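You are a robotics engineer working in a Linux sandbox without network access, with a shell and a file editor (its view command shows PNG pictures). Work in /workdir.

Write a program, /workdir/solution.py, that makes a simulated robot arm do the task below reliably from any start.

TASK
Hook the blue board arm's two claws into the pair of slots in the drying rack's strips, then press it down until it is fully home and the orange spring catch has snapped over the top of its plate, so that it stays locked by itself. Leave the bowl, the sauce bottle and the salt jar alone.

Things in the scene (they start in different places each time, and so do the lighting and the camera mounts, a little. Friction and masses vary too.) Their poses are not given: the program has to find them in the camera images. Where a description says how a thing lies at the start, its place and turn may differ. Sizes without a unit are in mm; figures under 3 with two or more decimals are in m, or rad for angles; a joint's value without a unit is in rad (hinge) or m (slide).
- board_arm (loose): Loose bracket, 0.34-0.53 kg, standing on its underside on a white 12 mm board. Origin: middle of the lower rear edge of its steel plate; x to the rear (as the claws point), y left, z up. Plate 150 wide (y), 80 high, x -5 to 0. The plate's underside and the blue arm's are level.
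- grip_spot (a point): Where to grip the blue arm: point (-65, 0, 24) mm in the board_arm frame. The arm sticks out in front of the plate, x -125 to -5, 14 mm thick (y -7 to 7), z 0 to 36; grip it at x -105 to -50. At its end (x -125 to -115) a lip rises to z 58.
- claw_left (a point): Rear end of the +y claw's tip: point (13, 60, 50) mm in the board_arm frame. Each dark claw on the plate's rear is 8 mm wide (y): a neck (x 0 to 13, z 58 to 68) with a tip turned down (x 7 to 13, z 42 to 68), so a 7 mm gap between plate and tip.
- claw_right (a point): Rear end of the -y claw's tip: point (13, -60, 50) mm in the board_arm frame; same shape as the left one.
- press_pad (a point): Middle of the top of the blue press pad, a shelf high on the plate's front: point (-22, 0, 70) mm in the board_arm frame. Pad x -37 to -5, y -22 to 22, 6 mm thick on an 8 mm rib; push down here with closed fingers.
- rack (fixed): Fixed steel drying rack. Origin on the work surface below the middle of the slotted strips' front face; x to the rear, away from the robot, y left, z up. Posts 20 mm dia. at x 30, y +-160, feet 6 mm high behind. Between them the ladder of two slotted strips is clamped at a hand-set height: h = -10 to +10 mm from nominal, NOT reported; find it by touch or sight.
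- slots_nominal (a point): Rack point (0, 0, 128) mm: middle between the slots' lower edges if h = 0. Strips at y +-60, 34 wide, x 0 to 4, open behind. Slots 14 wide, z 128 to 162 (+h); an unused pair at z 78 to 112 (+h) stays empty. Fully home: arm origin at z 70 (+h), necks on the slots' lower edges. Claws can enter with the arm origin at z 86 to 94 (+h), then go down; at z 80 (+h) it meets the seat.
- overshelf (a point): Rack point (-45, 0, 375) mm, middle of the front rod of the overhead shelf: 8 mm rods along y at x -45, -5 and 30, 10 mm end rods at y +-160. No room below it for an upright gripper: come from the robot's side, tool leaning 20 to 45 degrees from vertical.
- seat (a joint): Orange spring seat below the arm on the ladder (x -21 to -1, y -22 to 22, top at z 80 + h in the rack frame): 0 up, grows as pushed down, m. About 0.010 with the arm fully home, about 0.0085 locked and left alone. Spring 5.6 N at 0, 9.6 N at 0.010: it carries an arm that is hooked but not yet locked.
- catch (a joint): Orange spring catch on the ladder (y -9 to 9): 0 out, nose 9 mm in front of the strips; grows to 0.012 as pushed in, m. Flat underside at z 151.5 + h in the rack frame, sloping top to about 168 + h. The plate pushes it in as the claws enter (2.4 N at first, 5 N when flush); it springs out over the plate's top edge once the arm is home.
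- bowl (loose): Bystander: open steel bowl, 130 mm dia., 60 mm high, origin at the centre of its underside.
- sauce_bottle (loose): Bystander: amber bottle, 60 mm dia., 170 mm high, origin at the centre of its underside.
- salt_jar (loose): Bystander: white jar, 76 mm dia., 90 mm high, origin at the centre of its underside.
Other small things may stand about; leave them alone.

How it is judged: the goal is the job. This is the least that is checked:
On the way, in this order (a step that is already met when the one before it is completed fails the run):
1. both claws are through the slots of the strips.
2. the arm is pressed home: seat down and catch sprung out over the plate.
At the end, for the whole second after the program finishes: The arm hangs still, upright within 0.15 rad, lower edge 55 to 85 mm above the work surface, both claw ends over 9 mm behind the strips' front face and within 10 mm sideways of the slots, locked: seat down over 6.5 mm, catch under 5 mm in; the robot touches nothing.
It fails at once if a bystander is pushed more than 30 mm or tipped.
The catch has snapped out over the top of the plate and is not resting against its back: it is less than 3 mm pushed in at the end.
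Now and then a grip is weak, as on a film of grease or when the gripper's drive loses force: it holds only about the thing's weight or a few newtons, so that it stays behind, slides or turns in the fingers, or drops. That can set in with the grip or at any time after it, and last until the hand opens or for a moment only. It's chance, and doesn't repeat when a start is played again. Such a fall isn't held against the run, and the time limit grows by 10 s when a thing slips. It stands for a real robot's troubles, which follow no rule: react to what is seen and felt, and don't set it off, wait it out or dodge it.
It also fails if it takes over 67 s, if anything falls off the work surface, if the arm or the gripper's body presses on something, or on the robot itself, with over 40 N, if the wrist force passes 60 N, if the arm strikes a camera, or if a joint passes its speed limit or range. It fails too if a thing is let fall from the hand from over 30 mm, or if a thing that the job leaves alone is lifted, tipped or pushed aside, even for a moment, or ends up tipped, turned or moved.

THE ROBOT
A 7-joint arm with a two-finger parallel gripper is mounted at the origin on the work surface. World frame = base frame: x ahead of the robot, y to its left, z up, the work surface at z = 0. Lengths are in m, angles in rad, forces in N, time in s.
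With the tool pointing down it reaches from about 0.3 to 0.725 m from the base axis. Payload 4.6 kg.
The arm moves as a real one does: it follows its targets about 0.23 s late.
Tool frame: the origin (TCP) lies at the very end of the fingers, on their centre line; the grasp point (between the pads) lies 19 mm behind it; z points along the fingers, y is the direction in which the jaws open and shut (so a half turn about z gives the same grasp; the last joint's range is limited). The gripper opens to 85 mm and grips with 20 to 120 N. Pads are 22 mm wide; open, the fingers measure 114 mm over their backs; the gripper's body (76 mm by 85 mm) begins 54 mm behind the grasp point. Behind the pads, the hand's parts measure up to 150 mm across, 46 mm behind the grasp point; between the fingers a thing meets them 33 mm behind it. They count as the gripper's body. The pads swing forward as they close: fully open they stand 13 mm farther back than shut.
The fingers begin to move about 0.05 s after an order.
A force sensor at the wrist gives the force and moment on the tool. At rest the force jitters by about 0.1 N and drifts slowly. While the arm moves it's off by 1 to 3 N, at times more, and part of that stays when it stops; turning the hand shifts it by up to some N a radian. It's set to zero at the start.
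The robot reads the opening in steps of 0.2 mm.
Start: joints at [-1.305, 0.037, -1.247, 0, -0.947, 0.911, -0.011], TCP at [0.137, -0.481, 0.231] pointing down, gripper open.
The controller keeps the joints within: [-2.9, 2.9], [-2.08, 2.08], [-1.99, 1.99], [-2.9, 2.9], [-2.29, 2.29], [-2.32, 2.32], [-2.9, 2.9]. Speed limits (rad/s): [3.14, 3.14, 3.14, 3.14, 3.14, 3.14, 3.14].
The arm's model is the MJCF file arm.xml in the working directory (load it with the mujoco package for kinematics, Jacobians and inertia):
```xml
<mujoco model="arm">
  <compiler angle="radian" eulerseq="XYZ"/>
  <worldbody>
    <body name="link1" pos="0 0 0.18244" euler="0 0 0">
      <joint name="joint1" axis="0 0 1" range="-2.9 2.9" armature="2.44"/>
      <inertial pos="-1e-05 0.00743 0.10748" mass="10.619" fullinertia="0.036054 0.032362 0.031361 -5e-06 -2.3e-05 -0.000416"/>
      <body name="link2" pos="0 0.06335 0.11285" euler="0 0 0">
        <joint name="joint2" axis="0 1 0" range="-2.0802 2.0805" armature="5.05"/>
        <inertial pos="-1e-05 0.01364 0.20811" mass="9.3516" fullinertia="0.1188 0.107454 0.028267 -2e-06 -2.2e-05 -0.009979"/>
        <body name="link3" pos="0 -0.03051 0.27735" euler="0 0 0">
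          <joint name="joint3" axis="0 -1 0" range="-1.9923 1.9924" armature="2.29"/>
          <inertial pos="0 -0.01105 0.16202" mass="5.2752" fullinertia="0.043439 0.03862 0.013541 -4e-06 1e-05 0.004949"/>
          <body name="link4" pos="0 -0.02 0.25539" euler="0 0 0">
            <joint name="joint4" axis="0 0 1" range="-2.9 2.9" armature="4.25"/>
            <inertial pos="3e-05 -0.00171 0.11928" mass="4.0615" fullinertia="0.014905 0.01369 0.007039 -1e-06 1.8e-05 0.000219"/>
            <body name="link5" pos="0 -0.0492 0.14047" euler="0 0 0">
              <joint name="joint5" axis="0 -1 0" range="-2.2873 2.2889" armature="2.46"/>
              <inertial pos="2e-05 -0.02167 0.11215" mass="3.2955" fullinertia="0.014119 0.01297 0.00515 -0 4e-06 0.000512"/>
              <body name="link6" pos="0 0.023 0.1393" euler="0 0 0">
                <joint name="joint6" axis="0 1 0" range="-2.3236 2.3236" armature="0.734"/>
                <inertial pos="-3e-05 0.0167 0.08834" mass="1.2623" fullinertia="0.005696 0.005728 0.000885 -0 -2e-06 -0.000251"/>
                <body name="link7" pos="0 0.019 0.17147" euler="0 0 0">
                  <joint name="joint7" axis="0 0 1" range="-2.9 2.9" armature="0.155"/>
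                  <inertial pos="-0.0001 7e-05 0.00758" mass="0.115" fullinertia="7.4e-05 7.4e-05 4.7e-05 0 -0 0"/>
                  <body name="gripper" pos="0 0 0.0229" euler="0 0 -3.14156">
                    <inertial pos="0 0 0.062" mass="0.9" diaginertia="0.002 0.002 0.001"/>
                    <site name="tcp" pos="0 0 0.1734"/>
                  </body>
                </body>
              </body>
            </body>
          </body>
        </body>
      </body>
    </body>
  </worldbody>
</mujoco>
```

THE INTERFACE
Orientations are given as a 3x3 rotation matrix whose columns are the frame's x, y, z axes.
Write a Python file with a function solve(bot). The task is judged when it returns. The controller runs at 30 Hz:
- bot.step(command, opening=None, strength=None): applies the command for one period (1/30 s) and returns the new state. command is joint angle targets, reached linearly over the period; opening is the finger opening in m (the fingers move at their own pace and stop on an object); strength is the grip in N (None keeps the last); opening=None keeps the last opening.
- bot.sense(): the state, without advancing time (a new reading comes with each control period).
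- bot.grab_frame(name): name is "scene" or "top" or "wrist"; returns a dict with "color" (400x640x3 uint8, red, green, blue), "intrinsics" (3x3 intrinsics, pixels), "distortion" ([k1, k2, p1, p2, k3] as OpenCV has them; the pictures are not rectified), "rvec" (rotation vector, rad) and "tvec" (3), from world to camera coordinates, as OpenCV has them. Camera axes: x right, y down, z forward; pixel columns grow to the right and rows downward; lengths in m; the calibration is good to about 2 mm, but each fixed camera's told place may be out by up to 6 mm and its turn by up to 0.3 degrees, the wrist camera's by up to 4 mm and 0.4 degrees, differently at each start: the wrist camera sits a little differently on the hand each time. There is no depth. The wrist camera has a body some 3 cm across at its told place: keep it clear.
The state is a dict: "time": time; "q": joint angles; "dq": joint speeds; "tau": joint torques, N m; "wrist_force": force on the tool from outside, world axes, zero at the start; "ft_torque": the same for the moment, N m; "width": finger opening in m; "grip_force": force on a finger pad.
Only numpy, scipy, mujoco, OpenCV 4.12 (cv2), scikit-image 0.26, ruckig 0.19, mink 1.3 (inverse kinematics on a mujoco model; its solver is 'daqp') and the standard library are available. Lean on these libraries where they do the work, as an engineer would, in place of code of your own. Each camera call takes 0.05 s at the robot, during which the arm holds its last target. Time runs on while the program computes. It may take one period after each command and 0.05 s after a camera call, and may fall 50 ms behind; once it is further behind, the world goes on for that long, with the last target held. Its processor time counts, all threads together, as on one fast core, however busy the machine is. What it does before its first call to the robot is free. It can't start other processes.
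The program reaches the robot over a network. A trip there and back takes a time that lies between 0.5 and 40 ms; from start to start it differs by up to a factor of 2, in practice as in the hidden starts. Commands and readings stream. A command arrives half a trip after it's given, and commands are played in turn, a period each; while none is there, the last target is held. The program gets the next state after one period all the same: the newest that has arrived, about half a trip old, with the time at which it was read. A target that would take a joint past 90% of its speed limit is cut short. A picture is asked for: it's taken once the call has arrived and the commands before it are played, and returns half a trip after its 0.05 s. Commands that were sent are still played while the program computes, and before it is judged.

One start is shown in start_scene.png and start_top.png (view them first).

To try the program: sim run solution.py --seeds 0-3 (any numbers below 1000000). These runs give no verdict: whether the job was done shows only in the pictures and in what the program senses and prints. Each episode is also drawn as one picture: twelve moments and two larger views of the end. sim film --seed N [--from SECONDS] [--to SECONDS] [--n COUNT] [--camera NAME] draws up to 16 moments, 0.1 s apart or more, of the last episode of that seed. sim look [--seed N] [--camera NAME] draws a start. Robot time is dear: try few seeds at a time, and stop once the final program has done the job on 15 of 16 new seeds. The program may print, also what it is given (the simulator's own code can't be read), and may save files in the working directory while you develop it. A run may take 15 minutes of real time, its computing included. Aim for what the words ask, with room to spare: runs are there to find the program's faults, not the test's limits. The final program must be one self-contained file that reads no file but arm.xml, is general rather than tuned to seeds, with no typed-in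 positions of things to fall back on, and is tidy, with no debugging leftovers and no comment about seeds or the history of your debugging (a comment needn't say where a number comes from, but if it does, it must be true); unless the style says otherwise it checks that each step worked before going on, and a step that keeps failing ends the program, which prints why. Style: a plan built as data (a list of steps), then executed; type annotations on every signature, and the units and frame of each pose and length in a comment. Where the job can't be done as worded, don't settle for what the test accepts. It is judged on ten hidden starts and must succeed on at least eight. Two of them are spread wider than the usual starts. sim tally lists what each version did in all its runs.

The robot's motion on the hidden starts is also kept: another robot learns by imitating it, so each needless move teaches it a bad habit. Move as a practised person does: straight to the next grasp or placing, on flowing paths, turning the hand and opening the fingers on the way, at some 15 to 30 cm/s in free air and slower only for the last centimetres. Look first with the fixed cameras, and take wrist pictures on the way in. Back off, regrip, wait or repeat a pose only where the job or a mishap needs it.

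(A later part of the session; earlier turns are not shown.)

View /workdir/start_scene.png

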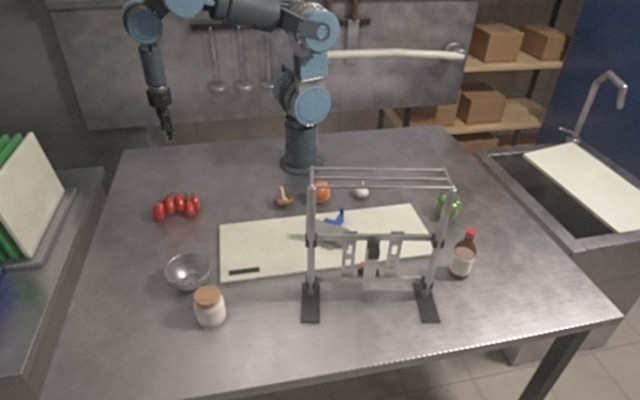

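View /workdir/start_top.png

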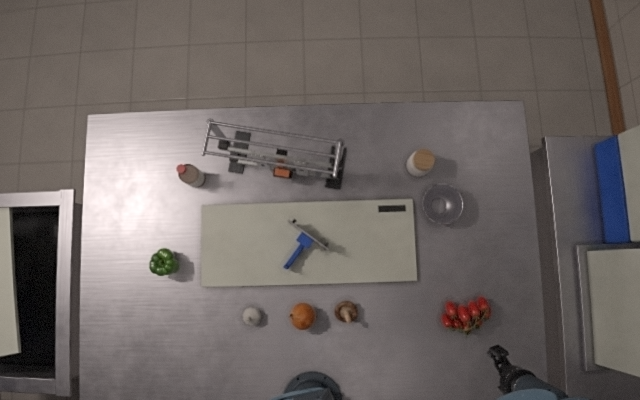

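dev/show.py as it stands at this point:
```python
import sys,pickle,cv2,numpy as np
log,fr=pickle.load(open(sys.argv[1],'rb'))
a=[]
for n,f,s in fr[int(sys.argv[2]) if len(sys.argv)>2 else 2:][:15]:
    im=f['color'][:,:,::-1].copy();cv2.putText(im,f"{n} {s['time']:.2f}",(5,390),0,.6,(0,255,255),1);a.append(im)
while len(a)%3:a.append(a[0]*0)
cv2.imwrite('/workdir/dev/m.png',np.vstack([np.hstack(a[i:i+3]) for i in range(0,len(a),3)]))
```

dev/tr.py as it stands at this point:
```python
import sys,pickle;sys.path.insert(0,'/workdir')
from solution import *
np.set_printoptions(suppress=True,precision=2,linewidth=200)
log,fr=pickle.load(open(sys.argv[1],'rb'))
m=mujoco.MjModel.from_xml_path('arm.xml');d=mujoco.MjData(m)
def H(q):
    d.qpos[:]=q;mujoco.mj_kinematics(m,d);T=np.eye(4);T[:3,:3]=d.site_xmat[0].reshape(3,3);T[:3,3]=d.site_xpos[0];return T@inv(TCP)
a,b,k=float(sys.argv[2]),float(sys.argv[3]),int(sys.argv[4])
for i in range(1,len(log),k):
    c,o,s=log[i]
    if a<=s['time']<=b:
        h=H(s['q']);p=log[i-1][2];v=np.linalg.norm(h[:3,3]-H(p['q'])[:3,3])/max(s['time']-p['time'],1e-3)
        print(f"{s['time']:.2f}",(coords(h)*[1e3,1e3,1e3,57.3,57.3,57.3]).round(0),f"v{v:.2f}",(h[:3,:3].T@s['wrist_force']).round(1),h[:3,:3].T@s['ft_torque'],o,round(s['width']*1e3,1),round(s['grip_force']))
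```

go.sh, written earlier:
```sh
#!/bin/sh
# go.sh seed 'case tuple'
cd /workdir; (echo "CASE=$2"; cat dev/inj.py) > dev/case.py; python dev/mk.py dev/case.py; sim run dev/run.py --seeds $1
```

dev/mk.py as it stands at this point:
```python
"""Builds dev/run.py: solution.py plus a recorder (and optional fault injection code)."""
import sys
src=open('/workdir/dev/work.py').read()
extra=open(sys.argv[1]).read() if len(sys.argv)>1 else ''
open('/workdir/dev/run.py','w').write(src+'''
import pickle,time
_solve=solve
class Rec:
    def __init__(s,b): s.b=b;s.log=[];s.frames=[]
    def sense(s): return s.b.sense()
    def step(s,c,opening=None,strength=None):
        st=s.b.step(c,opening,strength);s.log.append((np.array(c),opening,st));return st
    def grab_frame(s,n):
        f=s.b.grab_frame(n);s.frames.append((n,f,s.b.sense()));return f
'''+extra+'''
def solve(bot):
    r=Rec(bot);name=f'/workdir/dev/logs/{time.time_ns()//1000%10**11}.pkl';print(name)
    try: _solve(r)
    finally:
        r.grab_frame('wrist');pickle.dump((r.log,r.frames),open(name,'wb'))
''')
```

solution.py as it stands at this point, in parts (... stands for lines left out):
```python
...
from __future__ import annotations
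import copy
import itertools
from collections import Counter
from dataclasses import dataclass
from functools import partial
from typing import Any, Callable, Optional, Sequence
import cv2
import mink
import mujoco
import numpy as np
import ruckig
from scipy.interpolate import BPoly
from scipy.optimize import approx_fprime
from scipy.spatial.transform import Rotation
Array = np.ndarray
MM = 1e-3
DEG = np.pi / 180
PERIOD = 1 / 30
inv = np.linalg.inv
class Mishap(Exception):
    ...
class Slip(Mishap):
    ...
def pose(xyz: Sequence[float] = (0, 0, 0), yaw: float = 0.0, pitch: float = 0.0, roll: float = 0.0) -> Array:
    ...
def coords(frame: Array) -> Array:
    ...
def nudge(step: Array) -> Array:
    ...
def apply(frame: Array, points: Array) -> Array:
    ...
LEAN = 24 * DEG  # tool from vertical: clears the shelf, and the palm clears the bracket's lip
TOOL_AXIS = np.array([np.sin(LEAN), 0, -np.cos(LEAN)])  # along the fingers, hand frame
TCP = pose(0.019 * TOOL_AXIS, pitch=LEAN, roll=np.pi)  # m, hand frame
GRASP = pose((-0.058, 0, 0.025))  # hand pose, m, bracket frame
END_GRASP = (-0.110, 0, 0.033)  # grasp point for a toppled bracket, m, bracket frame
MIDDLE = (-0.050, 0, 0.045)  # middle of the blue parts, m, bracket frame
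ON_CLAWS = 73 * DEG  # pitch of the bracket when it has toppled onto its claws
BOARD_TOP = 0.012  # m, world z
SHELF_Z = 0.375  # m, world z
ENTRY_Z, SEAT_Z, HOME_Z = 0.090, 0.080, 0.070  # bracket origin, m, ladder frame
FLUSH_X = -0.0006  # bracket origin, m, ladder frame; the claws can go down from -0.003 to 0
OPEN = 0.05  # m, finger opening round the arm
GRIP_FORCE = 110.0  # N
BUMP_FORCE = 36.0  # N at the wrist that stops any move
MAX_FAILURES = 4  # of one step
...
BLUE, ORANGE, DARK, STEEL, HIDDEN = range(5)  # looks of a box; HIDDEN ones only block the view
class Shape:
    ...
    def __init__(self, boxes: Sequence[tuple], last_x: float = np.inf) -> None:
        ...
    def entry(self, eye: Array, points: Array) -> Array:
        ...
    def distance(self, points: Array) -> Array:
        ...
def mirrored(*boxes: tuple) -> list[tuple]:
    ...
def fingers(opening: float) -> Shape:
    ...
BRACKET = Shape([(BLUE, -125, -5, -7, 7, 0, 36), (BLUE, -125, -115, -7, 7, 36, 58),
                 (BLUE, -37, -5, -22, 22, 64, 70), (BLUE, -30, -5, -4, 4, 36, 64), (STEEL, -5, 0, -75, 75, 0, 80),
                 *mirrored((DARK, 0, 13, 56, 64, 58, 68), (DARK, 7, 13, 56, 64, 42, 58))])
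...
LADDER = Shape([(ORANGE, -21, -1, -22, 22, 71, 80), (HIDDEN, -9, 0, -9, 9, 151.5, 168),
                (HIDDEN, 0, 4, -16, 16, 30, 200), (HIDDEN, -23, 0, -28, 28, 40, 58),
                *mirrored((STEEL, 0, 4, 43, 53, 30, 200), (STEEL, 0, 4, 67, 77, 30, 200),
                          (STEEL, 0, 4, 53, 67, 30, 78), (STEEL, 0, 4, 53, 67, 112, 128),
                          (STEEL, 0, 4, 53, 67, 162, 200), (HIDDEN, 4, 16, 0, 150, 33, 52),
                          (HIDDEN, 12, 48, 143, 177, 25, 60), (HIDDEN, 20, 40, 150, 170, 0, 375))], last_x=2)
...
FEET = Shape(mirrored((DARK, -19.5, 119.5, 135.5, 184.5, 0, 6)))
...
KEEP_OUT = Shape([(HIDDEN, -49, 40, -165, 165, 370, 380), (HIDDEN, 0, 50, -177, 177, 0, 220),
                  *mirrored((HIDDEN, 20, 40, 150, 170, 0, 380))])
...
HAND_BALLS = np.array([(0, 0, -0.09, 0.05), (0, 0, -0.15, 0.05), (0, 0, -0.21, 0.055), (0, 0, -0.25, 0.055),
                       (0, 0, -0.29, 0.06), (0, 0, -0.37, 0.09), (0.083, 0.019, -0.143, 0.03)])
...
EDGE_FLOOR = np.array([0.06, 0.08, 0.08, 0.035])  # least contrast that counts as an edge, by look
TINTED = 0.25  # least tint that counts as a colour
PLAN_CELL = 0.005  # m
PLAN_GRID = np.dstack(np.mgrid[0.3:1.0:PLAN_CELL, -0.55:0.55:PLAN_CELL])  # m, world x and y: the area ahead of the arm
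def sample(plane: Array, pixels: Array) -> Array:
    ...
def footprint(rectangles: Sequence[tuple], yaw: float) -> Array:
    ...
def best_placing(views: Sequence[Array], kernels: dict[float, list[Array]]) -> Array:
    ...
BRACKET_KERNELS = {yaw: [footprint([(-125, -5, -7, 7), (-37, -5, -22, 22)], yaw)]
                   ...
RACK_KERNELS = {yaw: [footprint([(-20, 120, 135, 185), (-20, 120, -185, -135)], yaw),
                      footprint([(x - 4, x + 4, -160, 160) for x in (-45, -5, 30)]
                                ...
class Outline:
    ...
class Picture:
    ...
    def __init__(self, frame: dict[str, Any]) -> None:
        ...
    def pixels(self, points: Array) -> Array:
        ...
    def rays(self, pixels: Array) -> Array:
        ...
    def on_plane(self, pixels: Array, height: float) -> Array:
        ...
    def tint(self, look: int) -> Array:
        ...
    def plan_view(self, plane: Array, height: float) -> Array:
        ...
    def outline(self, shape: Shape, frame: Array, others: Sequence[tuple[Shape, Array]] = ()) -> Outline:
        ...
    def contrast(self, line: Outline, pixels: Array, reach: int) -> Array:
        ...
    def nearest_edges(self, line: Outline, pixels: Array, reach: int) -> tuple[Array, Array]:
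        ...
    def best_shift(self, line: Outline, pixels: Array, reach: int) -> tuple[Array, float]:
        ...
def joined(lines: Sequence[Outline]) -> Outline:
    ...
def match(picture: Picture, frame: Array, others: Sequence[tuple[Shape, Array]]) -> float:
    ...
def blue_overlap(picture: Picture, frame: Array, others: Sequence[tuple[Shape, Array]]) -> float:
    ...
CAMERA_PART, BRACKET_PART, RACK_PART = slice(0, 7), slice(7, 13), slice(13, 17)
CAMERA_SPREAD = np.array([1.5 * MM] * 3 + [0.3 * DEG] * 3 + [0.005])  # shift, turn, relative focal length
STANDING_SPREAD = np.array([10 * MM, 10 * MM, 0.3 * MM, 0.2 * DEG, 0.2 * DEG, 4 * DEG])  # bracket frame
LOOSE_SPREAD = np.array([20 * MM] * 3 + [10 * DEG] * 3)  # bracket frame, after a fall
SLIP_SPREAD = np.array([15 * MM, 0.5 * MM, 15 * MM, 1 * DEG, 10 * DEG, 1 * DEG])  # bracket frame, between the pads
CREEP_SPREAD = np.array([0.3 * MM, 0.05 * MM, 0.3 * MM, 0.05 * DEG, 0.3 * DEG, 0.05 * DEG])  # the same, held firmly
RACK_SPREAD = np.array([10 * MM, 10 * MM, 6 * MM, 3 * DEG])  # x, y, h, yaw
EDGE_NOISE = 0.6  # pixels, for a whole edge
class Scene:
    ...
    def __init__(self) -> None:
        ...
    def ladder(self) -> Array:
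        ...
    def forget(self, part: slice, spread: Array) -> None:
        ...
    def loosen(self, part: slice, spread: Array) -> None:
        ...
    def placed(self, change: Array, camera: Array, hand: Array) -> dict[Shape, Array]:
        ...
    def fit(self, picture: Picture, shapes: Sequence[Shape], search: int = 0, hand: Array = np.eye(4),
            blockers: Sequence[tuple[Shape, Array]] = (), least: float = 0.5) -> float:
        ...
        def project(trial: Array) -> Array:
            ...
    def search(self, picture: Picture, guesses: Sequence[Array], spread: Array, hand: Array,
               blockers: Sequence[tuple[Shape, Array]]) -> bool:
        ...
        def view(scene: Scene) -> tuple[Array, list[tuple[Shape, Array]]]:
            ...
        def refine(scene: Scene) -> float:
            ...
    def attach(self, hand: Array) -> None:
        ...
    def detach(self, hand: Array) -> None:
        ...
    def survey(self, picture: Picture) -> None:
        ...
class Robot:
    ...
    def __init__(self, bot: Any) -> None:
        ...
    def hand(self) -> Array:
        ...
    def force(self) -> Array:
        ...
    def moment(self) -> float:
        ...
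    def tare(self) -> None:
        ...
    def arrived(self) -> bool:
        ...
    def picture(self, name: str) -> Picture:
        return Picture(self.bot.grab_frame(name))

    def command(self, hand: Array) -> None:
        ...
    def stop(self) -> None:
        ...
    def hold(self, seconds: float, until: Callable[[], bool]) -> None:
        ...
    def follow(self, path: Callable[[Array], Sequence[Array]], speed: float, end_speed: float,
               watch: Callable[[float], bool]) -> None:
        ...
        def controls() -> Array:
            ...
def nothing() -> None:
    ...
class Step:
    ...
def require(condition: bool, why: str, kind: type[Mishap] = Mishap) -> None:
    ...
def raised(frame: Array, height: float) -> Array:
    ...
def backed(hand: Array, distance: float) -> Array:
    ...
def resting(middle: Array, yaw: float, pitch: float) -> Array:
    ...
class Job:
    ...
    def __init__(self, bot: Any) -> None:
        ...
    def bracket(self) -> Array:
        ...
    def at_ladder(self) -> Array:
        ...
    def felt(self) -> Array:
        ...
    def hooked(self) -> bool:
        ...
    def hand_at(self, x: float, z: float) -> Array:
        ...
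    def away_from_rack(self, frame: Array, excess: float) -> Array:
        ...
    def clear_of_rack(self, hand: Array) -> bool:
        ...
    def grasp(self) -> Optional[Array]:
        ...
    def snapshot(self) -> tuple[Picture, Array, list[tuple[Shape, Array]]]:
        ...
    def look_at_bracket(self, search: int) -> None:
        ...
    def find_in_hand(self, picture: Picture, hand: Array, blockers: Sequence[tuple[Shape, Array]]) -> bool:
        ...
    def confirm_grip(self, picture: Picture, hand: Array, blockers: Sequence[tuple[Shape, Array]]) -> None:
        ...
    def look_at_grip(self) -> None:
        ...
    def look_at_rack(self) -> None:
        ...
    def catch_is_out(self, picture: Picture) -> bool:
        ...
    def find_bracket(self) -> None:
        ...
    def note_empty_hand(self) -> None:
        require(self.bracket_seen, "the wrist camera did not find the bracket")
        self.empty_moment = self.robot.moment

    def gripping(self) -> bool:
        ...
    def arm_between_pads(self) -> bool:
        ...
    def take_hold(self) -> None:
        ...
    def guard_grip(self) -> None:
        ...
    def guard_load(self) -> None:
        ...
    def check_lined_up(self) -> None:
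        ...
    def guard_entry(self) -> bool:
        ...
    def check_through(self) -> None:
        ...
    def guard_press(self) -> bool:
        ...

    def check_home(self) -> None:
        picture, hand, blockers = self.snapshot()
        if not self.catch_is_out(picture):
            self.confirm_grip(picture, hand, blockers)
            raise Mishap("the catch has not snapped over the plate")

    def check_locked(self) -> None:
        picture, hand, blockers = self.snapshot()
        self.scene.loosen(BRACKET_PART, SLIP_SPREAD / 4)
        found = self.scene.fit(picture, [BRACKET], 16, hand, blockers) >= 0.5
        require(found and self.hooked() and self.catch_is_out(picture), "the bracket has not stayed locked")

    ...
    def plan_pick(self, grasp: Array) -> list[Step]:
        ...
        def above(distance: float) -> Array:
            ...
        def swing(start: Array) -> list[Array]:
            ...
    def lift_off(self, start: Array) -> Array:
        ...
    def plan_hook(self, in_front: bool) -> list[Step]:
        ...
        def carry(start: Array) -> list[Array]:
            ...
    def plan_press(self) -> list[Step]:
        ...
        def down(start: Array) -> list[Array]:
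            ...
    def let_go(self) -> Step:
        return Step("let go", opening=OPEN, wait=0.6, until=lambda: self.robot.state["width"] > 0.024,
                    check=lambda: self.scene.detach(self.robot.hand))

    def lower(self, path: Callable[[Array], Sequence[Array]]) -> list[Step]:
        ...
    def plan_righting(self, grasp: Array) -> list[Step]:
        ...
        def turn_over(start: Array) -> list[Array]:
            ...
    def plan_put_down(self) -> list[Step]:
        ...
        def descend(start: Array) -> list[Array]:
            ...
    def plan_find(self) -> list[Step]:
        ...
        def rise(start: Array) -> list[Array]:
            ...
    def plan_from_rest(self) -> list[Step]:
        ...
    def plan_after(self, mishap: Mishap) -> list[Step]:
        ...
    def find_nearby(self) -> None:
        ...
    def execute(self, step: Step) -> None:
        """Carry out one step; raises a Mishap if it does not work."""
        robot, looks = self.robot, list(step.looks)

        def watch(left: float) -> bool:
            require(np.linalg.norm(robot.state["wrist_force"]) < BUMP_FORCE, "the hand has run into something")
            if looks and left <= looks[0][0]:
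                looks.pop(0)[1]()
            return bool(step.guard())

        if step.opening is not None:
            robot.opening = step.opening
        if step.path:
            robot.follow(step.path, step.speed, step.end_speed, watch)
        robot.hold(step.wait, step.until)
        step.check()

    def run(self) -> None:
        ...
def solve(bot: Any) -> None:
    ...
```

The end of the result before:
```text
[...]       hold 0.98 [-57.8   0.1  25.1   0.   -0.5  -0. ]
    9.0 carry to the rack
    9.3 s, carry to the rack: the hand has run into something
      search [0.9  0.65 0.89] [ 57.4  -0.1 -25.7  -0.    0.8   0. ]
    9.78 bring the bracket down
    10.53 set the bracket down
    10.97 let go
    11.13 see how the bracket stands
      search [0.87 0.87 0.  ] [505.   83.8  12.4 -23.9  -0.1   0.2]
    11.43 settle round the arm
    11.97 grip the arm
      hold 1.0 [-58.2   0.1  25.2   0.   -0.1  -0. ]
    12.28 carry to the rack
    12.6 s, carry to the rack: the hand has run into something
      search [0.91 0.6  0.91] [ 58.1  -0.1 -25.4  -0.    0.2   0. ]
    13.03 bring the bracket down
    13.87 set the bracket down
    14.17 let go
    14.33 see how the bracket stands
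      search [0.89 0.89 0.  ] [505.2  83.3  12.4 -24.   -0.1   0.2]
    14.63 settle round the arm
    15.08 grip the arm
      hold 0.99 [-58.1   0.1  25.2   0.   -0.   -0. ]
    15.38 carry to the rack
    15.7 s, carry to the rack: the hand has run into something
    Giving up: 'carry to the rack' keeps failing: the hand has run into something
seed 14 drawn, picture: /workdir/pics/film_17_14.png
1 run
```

```bash
cd /workdir; python - <<'E'
s=open('dev/work.py').read()
def rep(a,b,n=1):
    global s
    assert s.count(a)>=1,a
    s=s.replace(a,b)
rep('''robot, looks, before = self.robot, list(step.looks), self.robot.state["wrist_force"]''','''robot, looks = self.robot, list(step.looks)''')
rep('''np.linalg.norm(robot.state["wrist_force"] - before) <''','''np.linalg.norm(robot.force) <''')
rep("# N of change at the wrist that","# N since the last taring that")
rep('''        return Picture(self.bot.grab_frame(name))''','''        frame = self.bot.grab_frame(name)
        self.state = self.bot.sense()
        return Picture(frame)''')
rep('''        self.empty_moment = self.robot.moment
''','''        self.empty_moment = self.robot.moment
        self.robot.tare()
''')
rep('''        return Step("let go", opening=OPEN, wait=0.6, until=lambda: self.robot.state["width"] > 0.024,
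                    check=lambda: self.scene.detach(self.robot.hand))''','''        return Step("let go", opening=OPEN, wait=0.6, until=self.fingers_open, check=self.check_released)''')
rep('''    def check_locked(''','''    def fingers_open(self) -> bool:
        return self.robot.state["width"] > 0.024

    def check_released(self) -> None:
        require(self.fingers_open(), "the fingers have not opened")
        self.scene.detach(self.robot.hand)
        self.robot.tare()

    def check_locked(''')
rep("end_speed=0.01, guard=self.guard_press, force_limit=30,","end_speed=0.01, guard=self.guard_press, force_limit=36,")
rep("guard=self.guard_press, force_limit=25, wait=0.3,","guard=self.guard_press, force_limit=36, wait=0.3,")
open('dev/work.py','w').write(s)
E
dev/go.sh 15 '[("line up with the slots",0.4,0.01392,9),("put the claws through",0.6,0.01392,9),("lower onto the seat",0.3,0.01392,9)]';  f=$(ls -t dev/logs/*|head -1); python dev/show.py $f 6
```

```text
seed 15: ran (34.98 s, 3.62 s of it while the program computed)
  peaks (forces smoothed over 0.04 s; joint_speed as a share of its limit): {'wrist_N': 33.85, 'joint_speed': 0.43}
  printed:
    /workdir/dev/logs/16999482961.pkl
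    survey 0.94 [ 0.581  0.073  0.012 -0.082 -0.    -0.   ] [ 0.705  0.006  0.    -0.178]
    0.13 reach over the bracket
      bracket 0.6 [582.8  77.8  12.   -4.8   0.    0. ]
    3.55 come down round the arm
      bracket 0.86 [583.2  72.3  12.   -5.2   0.   -0. ]
    4.66 grip the arm
      hold 0.99 [-57.9  -0.2  24.5   0.1  -0.    0.1]
    5.03 carry to the rack
      grip 0.99 0.46.13 line up with the slots
      grip 0.91 0.4  rack 0.72 [705.3   3.7   5.6 -11. ] [-72.8   1.   87.9]
      grip 0.95 0.4  rack 0.82 [705.2   4.    5.8 -11. ] [-53.5   0.2  88.1]
    INJECT ('line up with the slots', 0.4, 0.01392, 9) 6.61 [-53.   0.  88.]
    6.8 s, line up with the slots: the bracket's weight has left the hand
      search [0.9  0.22 0.9 ] [ -40.    -6.1 -102.7   -4.7   82.6   -3.9]
    7.34 let go
    7.98 look for the bracket
      search [0.94 0.94 0.36] [411.2  11.9  96.6 -23.   78.4  -8.9]
    9.72 reach over the bracket
      bracket 0.14 [411.3  11.9  96.6 -23.   78.4  -8.9]
    11.98 come down round the arm
      bracket 0.02 [411.3  11.9  96.6 -23.   78.4  -8.9]
    12.2 s, come down round the arm: the bracket is not where it was seen
    12.62 let go
    12.62 look for the bracket
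      search [0.9  0.9  0.61] [407.4 -46.2  12.  -47.    0.3   0.2]
    14.72 reach over the bracket
      bracket 0.61 [406.2 -46.   12.3 -47.1   0.    0.2]
    16.67 come down round the arm
      bracket 0.65 [407.6 -46.7  11.9 -47.   -0.1   0.2]
    17.73 grip the arm
      hold 0.92 [-58.4  -0.2  24.5  -0.   -0.    0.1]
    18.11 carry to the rack
      grip 0.93 0.119.84 line up with the slots
      grip 0.83 0.2  rack 0.69 [705.    3.8   5.7 -10.9] [-74.5  -1.   93.2]
      grip 0.91 0.3  rack 0.74 [705.    3.9   5.5 -10.9] [-55.2  -0.2  92.3]
      grip 0.92 0.3  rack 0.8 [704.9   3.9   5.5 -10.9] [-38.4  -0.1  90.6]
    20.89 put the claws through
    INJECT ('put the claws through', 0.6, 0.01392, 9) 21.49 [-13.   0.  90.]
      grip 0.81 2.3  through [-1.4 -0.1 87.7] [-6.3 -0.2 -0.9]
    22.16 lower onto the seat
    22.96 press home
      home [ 1.   0.2 68.1] [-3.7 -1.5 15.4]
      catch [[0.04 0.03 0.02 0.1  0.08 0.08]]
      grip 0.83 4.424.0 s, press home: the bracket has shifted in the fingers
      search [0.87 0.75 0.87] [ 57.3  -0.2 -22.2   0.1  -2.6  -0.4]
    24.53 let go
    25.13 see how the bracket stands
      search [0.79 0.86 0.29] [704.3   3.5  83.1 -11.   -3.5  -0.7]
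    25.51 settle round the arm
    26.27 grip the arm
      hold 0.9 [-58.    0.   25.    0.    0.1   0. ]
    26.64 lower onto the seat
    INJECT ('lower onto the seat', 0.3, 0.01392, 9) 26.94 [-1. -1. 78.]
    27.44 press home
      home [ 0.2  0.  67.9] [-6.7 -2.4 10.3]
      catch [[0.02 0.02 0.02 0.08 0.06 0.06]]
      grip 0.66 5.528.5 s, press home: the bracket has shifted in the fingers
      search [0.91 0.77 0.66] [ 57.4  -0.3 -20.   -0.1  -3.4  -0.4]
    29.02 let go
    29.49 see how the bracket stands
      search [0.87 0.83 0.3 ] [704.3   3.5  82.8 -11.   -3.5  -0.7]
    29.87 settle round the arm
    30.69 grip the arm
      hold 0.9 [-58.    0.   24.9   0.    0.2   0. ]
    31.06 lower onto the seat
    31.86 press home
      home [-0.7 -0.1 68.7] [-24.4  -2.1  25.3]
      catch [[0.48 0.48 0.48 0.51 0.51 0.51]]
    32.63 let go
    32.8 leave the bracket
      locked True [-0.9 -0.3 71.3  0.1 -0.2  0. ]
      catch [[0.46 0.46 0.46 0.49 0.47 0.49]]
    The bracket is home and the catch is out over its plate.
seed 15 drawn, picture: /workdir/pics/film_18_15.png
1 run
```

View /workdir/dev/m.png

```bash
cd /workdir; sim film --seed 15 --from 6.6 --to 12.6 --n 16 --camera wrist; python dev/tr.py dev/logs/16999482961.pkl 6.6 12.5 4
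```

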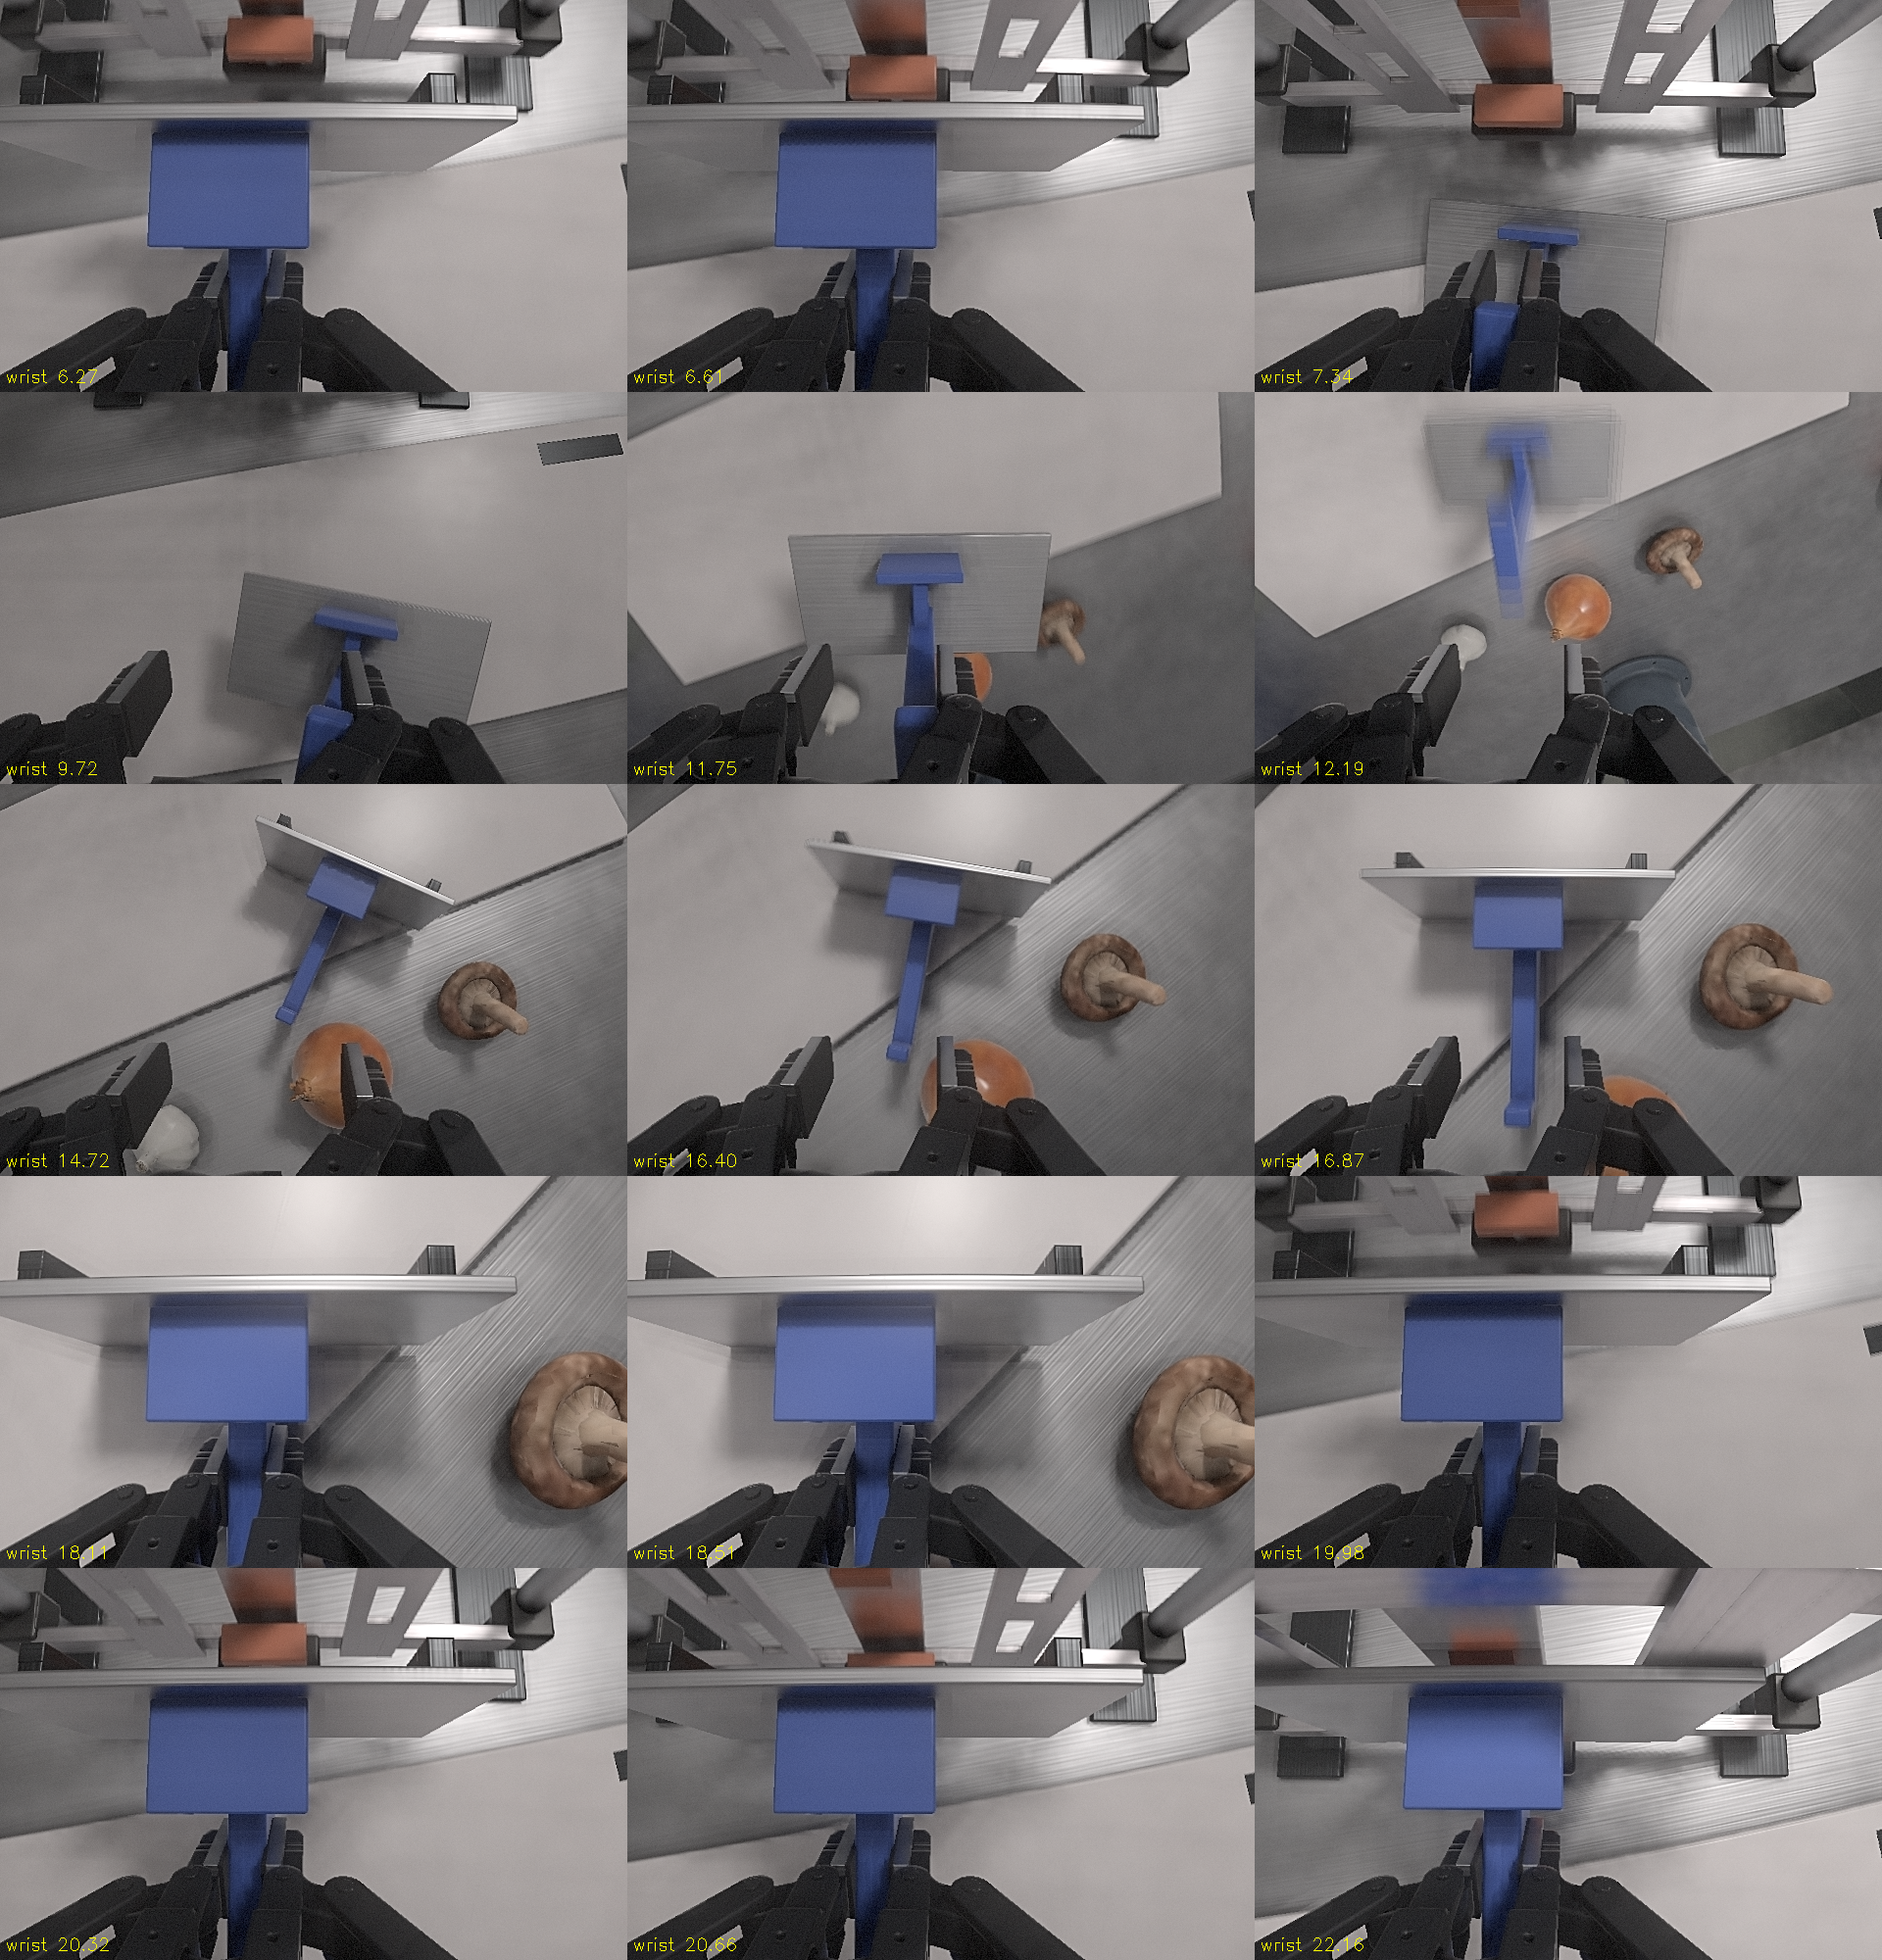

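```text
picture: /workdir/pics/part_3_15.png
6.67 [599.  24. 119. -10.  -0.   0.] v0.05 [-1.3 -0.2 -4.9] [0.02 0.7  0.02] 0.01392 12.4 107
6.81 [604.  23. 119. -11.  -0.   0.] v0.04 [-1.5 -0.6 -3.7] [-0.06  0.47 -0.03] 0.01392 13.9 4
6.94 [610.  22. 120. -11.  -0.   0.] v0.04 [-1.1 -0.5 -0.4] [0.   0.21 0.02] 0.01392 13.9 0
7.08 [609.  22. 120. -11.  -0.   0.] v0.03 [-1.5 -0.1 -3.6] [0.14 0.54 0.06] 0.01392 13.9 2
7.21 [607.  22. 120. -11.  -0.   0.] v0.01 [-1.6 -0.9 -4.4] [0.05 0.61 0.01] 0.01392 13.9 2
7.88 [606.  23. 120. -11.  -0.   0.] v0.00 [-1.1 -0.8 -3.4] [0.   0.45 0.01] 0.044 13.9 2
8.02 [606.  23. 120. -11.  -0.   0.] v0.00 [-1.7 -0.4 -4.9] [0.08 0.57 0.02] 0.07 32.2 2
8.15 [605.  23. 120. -11.  -0.   0.] v0.00 [-1.6 -0.5 -4.7] [0.14 0.55 0.02] 0.07 52.1 2
8.28 [604.  23. 121. -11.  -0.   0.] v0.03 [-1.3 -0.8 -5. ] [0.15 0.53 0.01] 0.07 69.6 2
8.42 [600.  24. 130. -11.  -0.   0.] v0.10 [-1.5 -1.4 -5.5] [ 0.13  0.54 -0.  ] 0.07 70.0 2
8.55 [590.  27. 146. -11.  -0.   0.] v0.16 [-0.9 -1.  -4.7] [0.18 0.49 0.02] 0.07 70.0 2
8.68 [572.  29. 161. -11.  -0.   0.] v0.18 [-1.2 -0.5 -4.8] [0.24 0.5  0.05] 0.07 70.0 2
8.82 [551.  33. 175. -11.  -0.   0.] v0.19 [-2.  -0.1 -5.9] [0.22 0.52 0.04] 0.07 70.0 3
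8.95 [528.  36. 186. -11.  -0.   0.] v0.20 [-1.9 -0.3 -5.1] [ 0.16  0.55 -0.  ] 0.07 70.0 2
9.08 [503.  40. 194. -11.  -0.   0.] v0.20 [-1.  -0.4 -5.1] [ 0.12  0.57 -0.02] 0.07 70.0 2
9.22 [479.  43. 198. -11.  -0.   0.] v0.16 [-2.4 -0.4 -4.7] [0.18 0.58 0.02] 0.07 70.0 2
9.35 [463.  45. 197. -11.  -0.   0.] v0.09 [-1.7  0.1 -5.2] [0.23 0.62 0.03] 0.07 70.0 2
9.48 [457.  46. 195. -11.  -0.   0.] v0.04 [-2.  -0.4 -5. ] [0.2  0.62 0.01] 0.07 70.0 2
9.62 [454.  46. 194. -11.   0.   0.] v0.01 [-2.  -0.7 -5. ] [ 0.14  0.6  -0.01] 0.07 70.0 2
10.58 [453.  46. 193. -11.  -0.  -0.] v0.00 [-1.3 -0.  -5.5] [0.23 0.56 0.05] 0.044 66.5 2
10.72 [452.  45. 193. -11.   0.  -0.] v0.02 [-1.8 -0.4 -5.7] [0.11 0.61 0.01] 0.044 47.0 2
10.85 [452.  44. 196. -11.   1.  -0.] v0.04 [-1.6 -0.3 -5.3] [0.13 0.59 0.02] 0.044 44.1 2
10.98 [454.  43. 205. -12.   4.  -1.] v0.08 [-1.6  0.7 -6.1] [0.2  0.48 0.08] 0.044 44.1 2
11.12 [456.  41. 217. -13.   8.  -2.] v0.10 [-1.5  0.  -5.2] [0.2  0.36 0.06] 0.044 44.1 2
11.25 [458.  39. 231. -14.  13.  -3.] v0.11 [-0.5  0.6 -4.5] [0.14 0.17 0.08] 0.044 44.1 2
11.38 [461.  37. 245. -16.  18.  -4.] v0.11 [ 1.  -1.1 -5.4] [0.19 0.15 0.06] 0.044 44.1 2
11.52 [463.  34. 259. -17.  23.  -5.] v0.11 [ 0.8  0.  -4.3] [ 0.29 -0.06  0.1 ] 0.044 44.1 3
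11.65 [465.  32. 273. -19.  29.  -6.] v0.10 [ 0.4  0.1 -4.6] [ 0.22 -0.25  0.14] 0.044 44.1 3
11.85 [467.  29. 290. -21.  36.  -7.] v0.07 [ 1.1 -0.2 -4. ] [ 0.25 -0.39  0.14] 0.044 44.1 3
11.98 [465.  27. 293. -22.  40.  -8.] v0.02 [-1.4 -0.6  0.3] [ 0.12 -0.27  0.06] 0.044 44.1 0
12.12 [460.  25. 286. -23.  42.  -9.] v0.08 [-1.  -0.7 -0.1] [ 0.12 -0.28  0.06] 0.044 44.1 0
12.32 [453.  25. 272. -23.  44.  -9.] v0.01 [-1.2 -0.5 -1.4] [ 0.1  -0.25  0.06] 0.044 44.1 0
12.46 [455.  25. 276. -23.  43.  -9.] v0.04 [-1.2 -0.4 -0.4] [ 0.12 -0.26  0.05] 0.044 44.1 0
```

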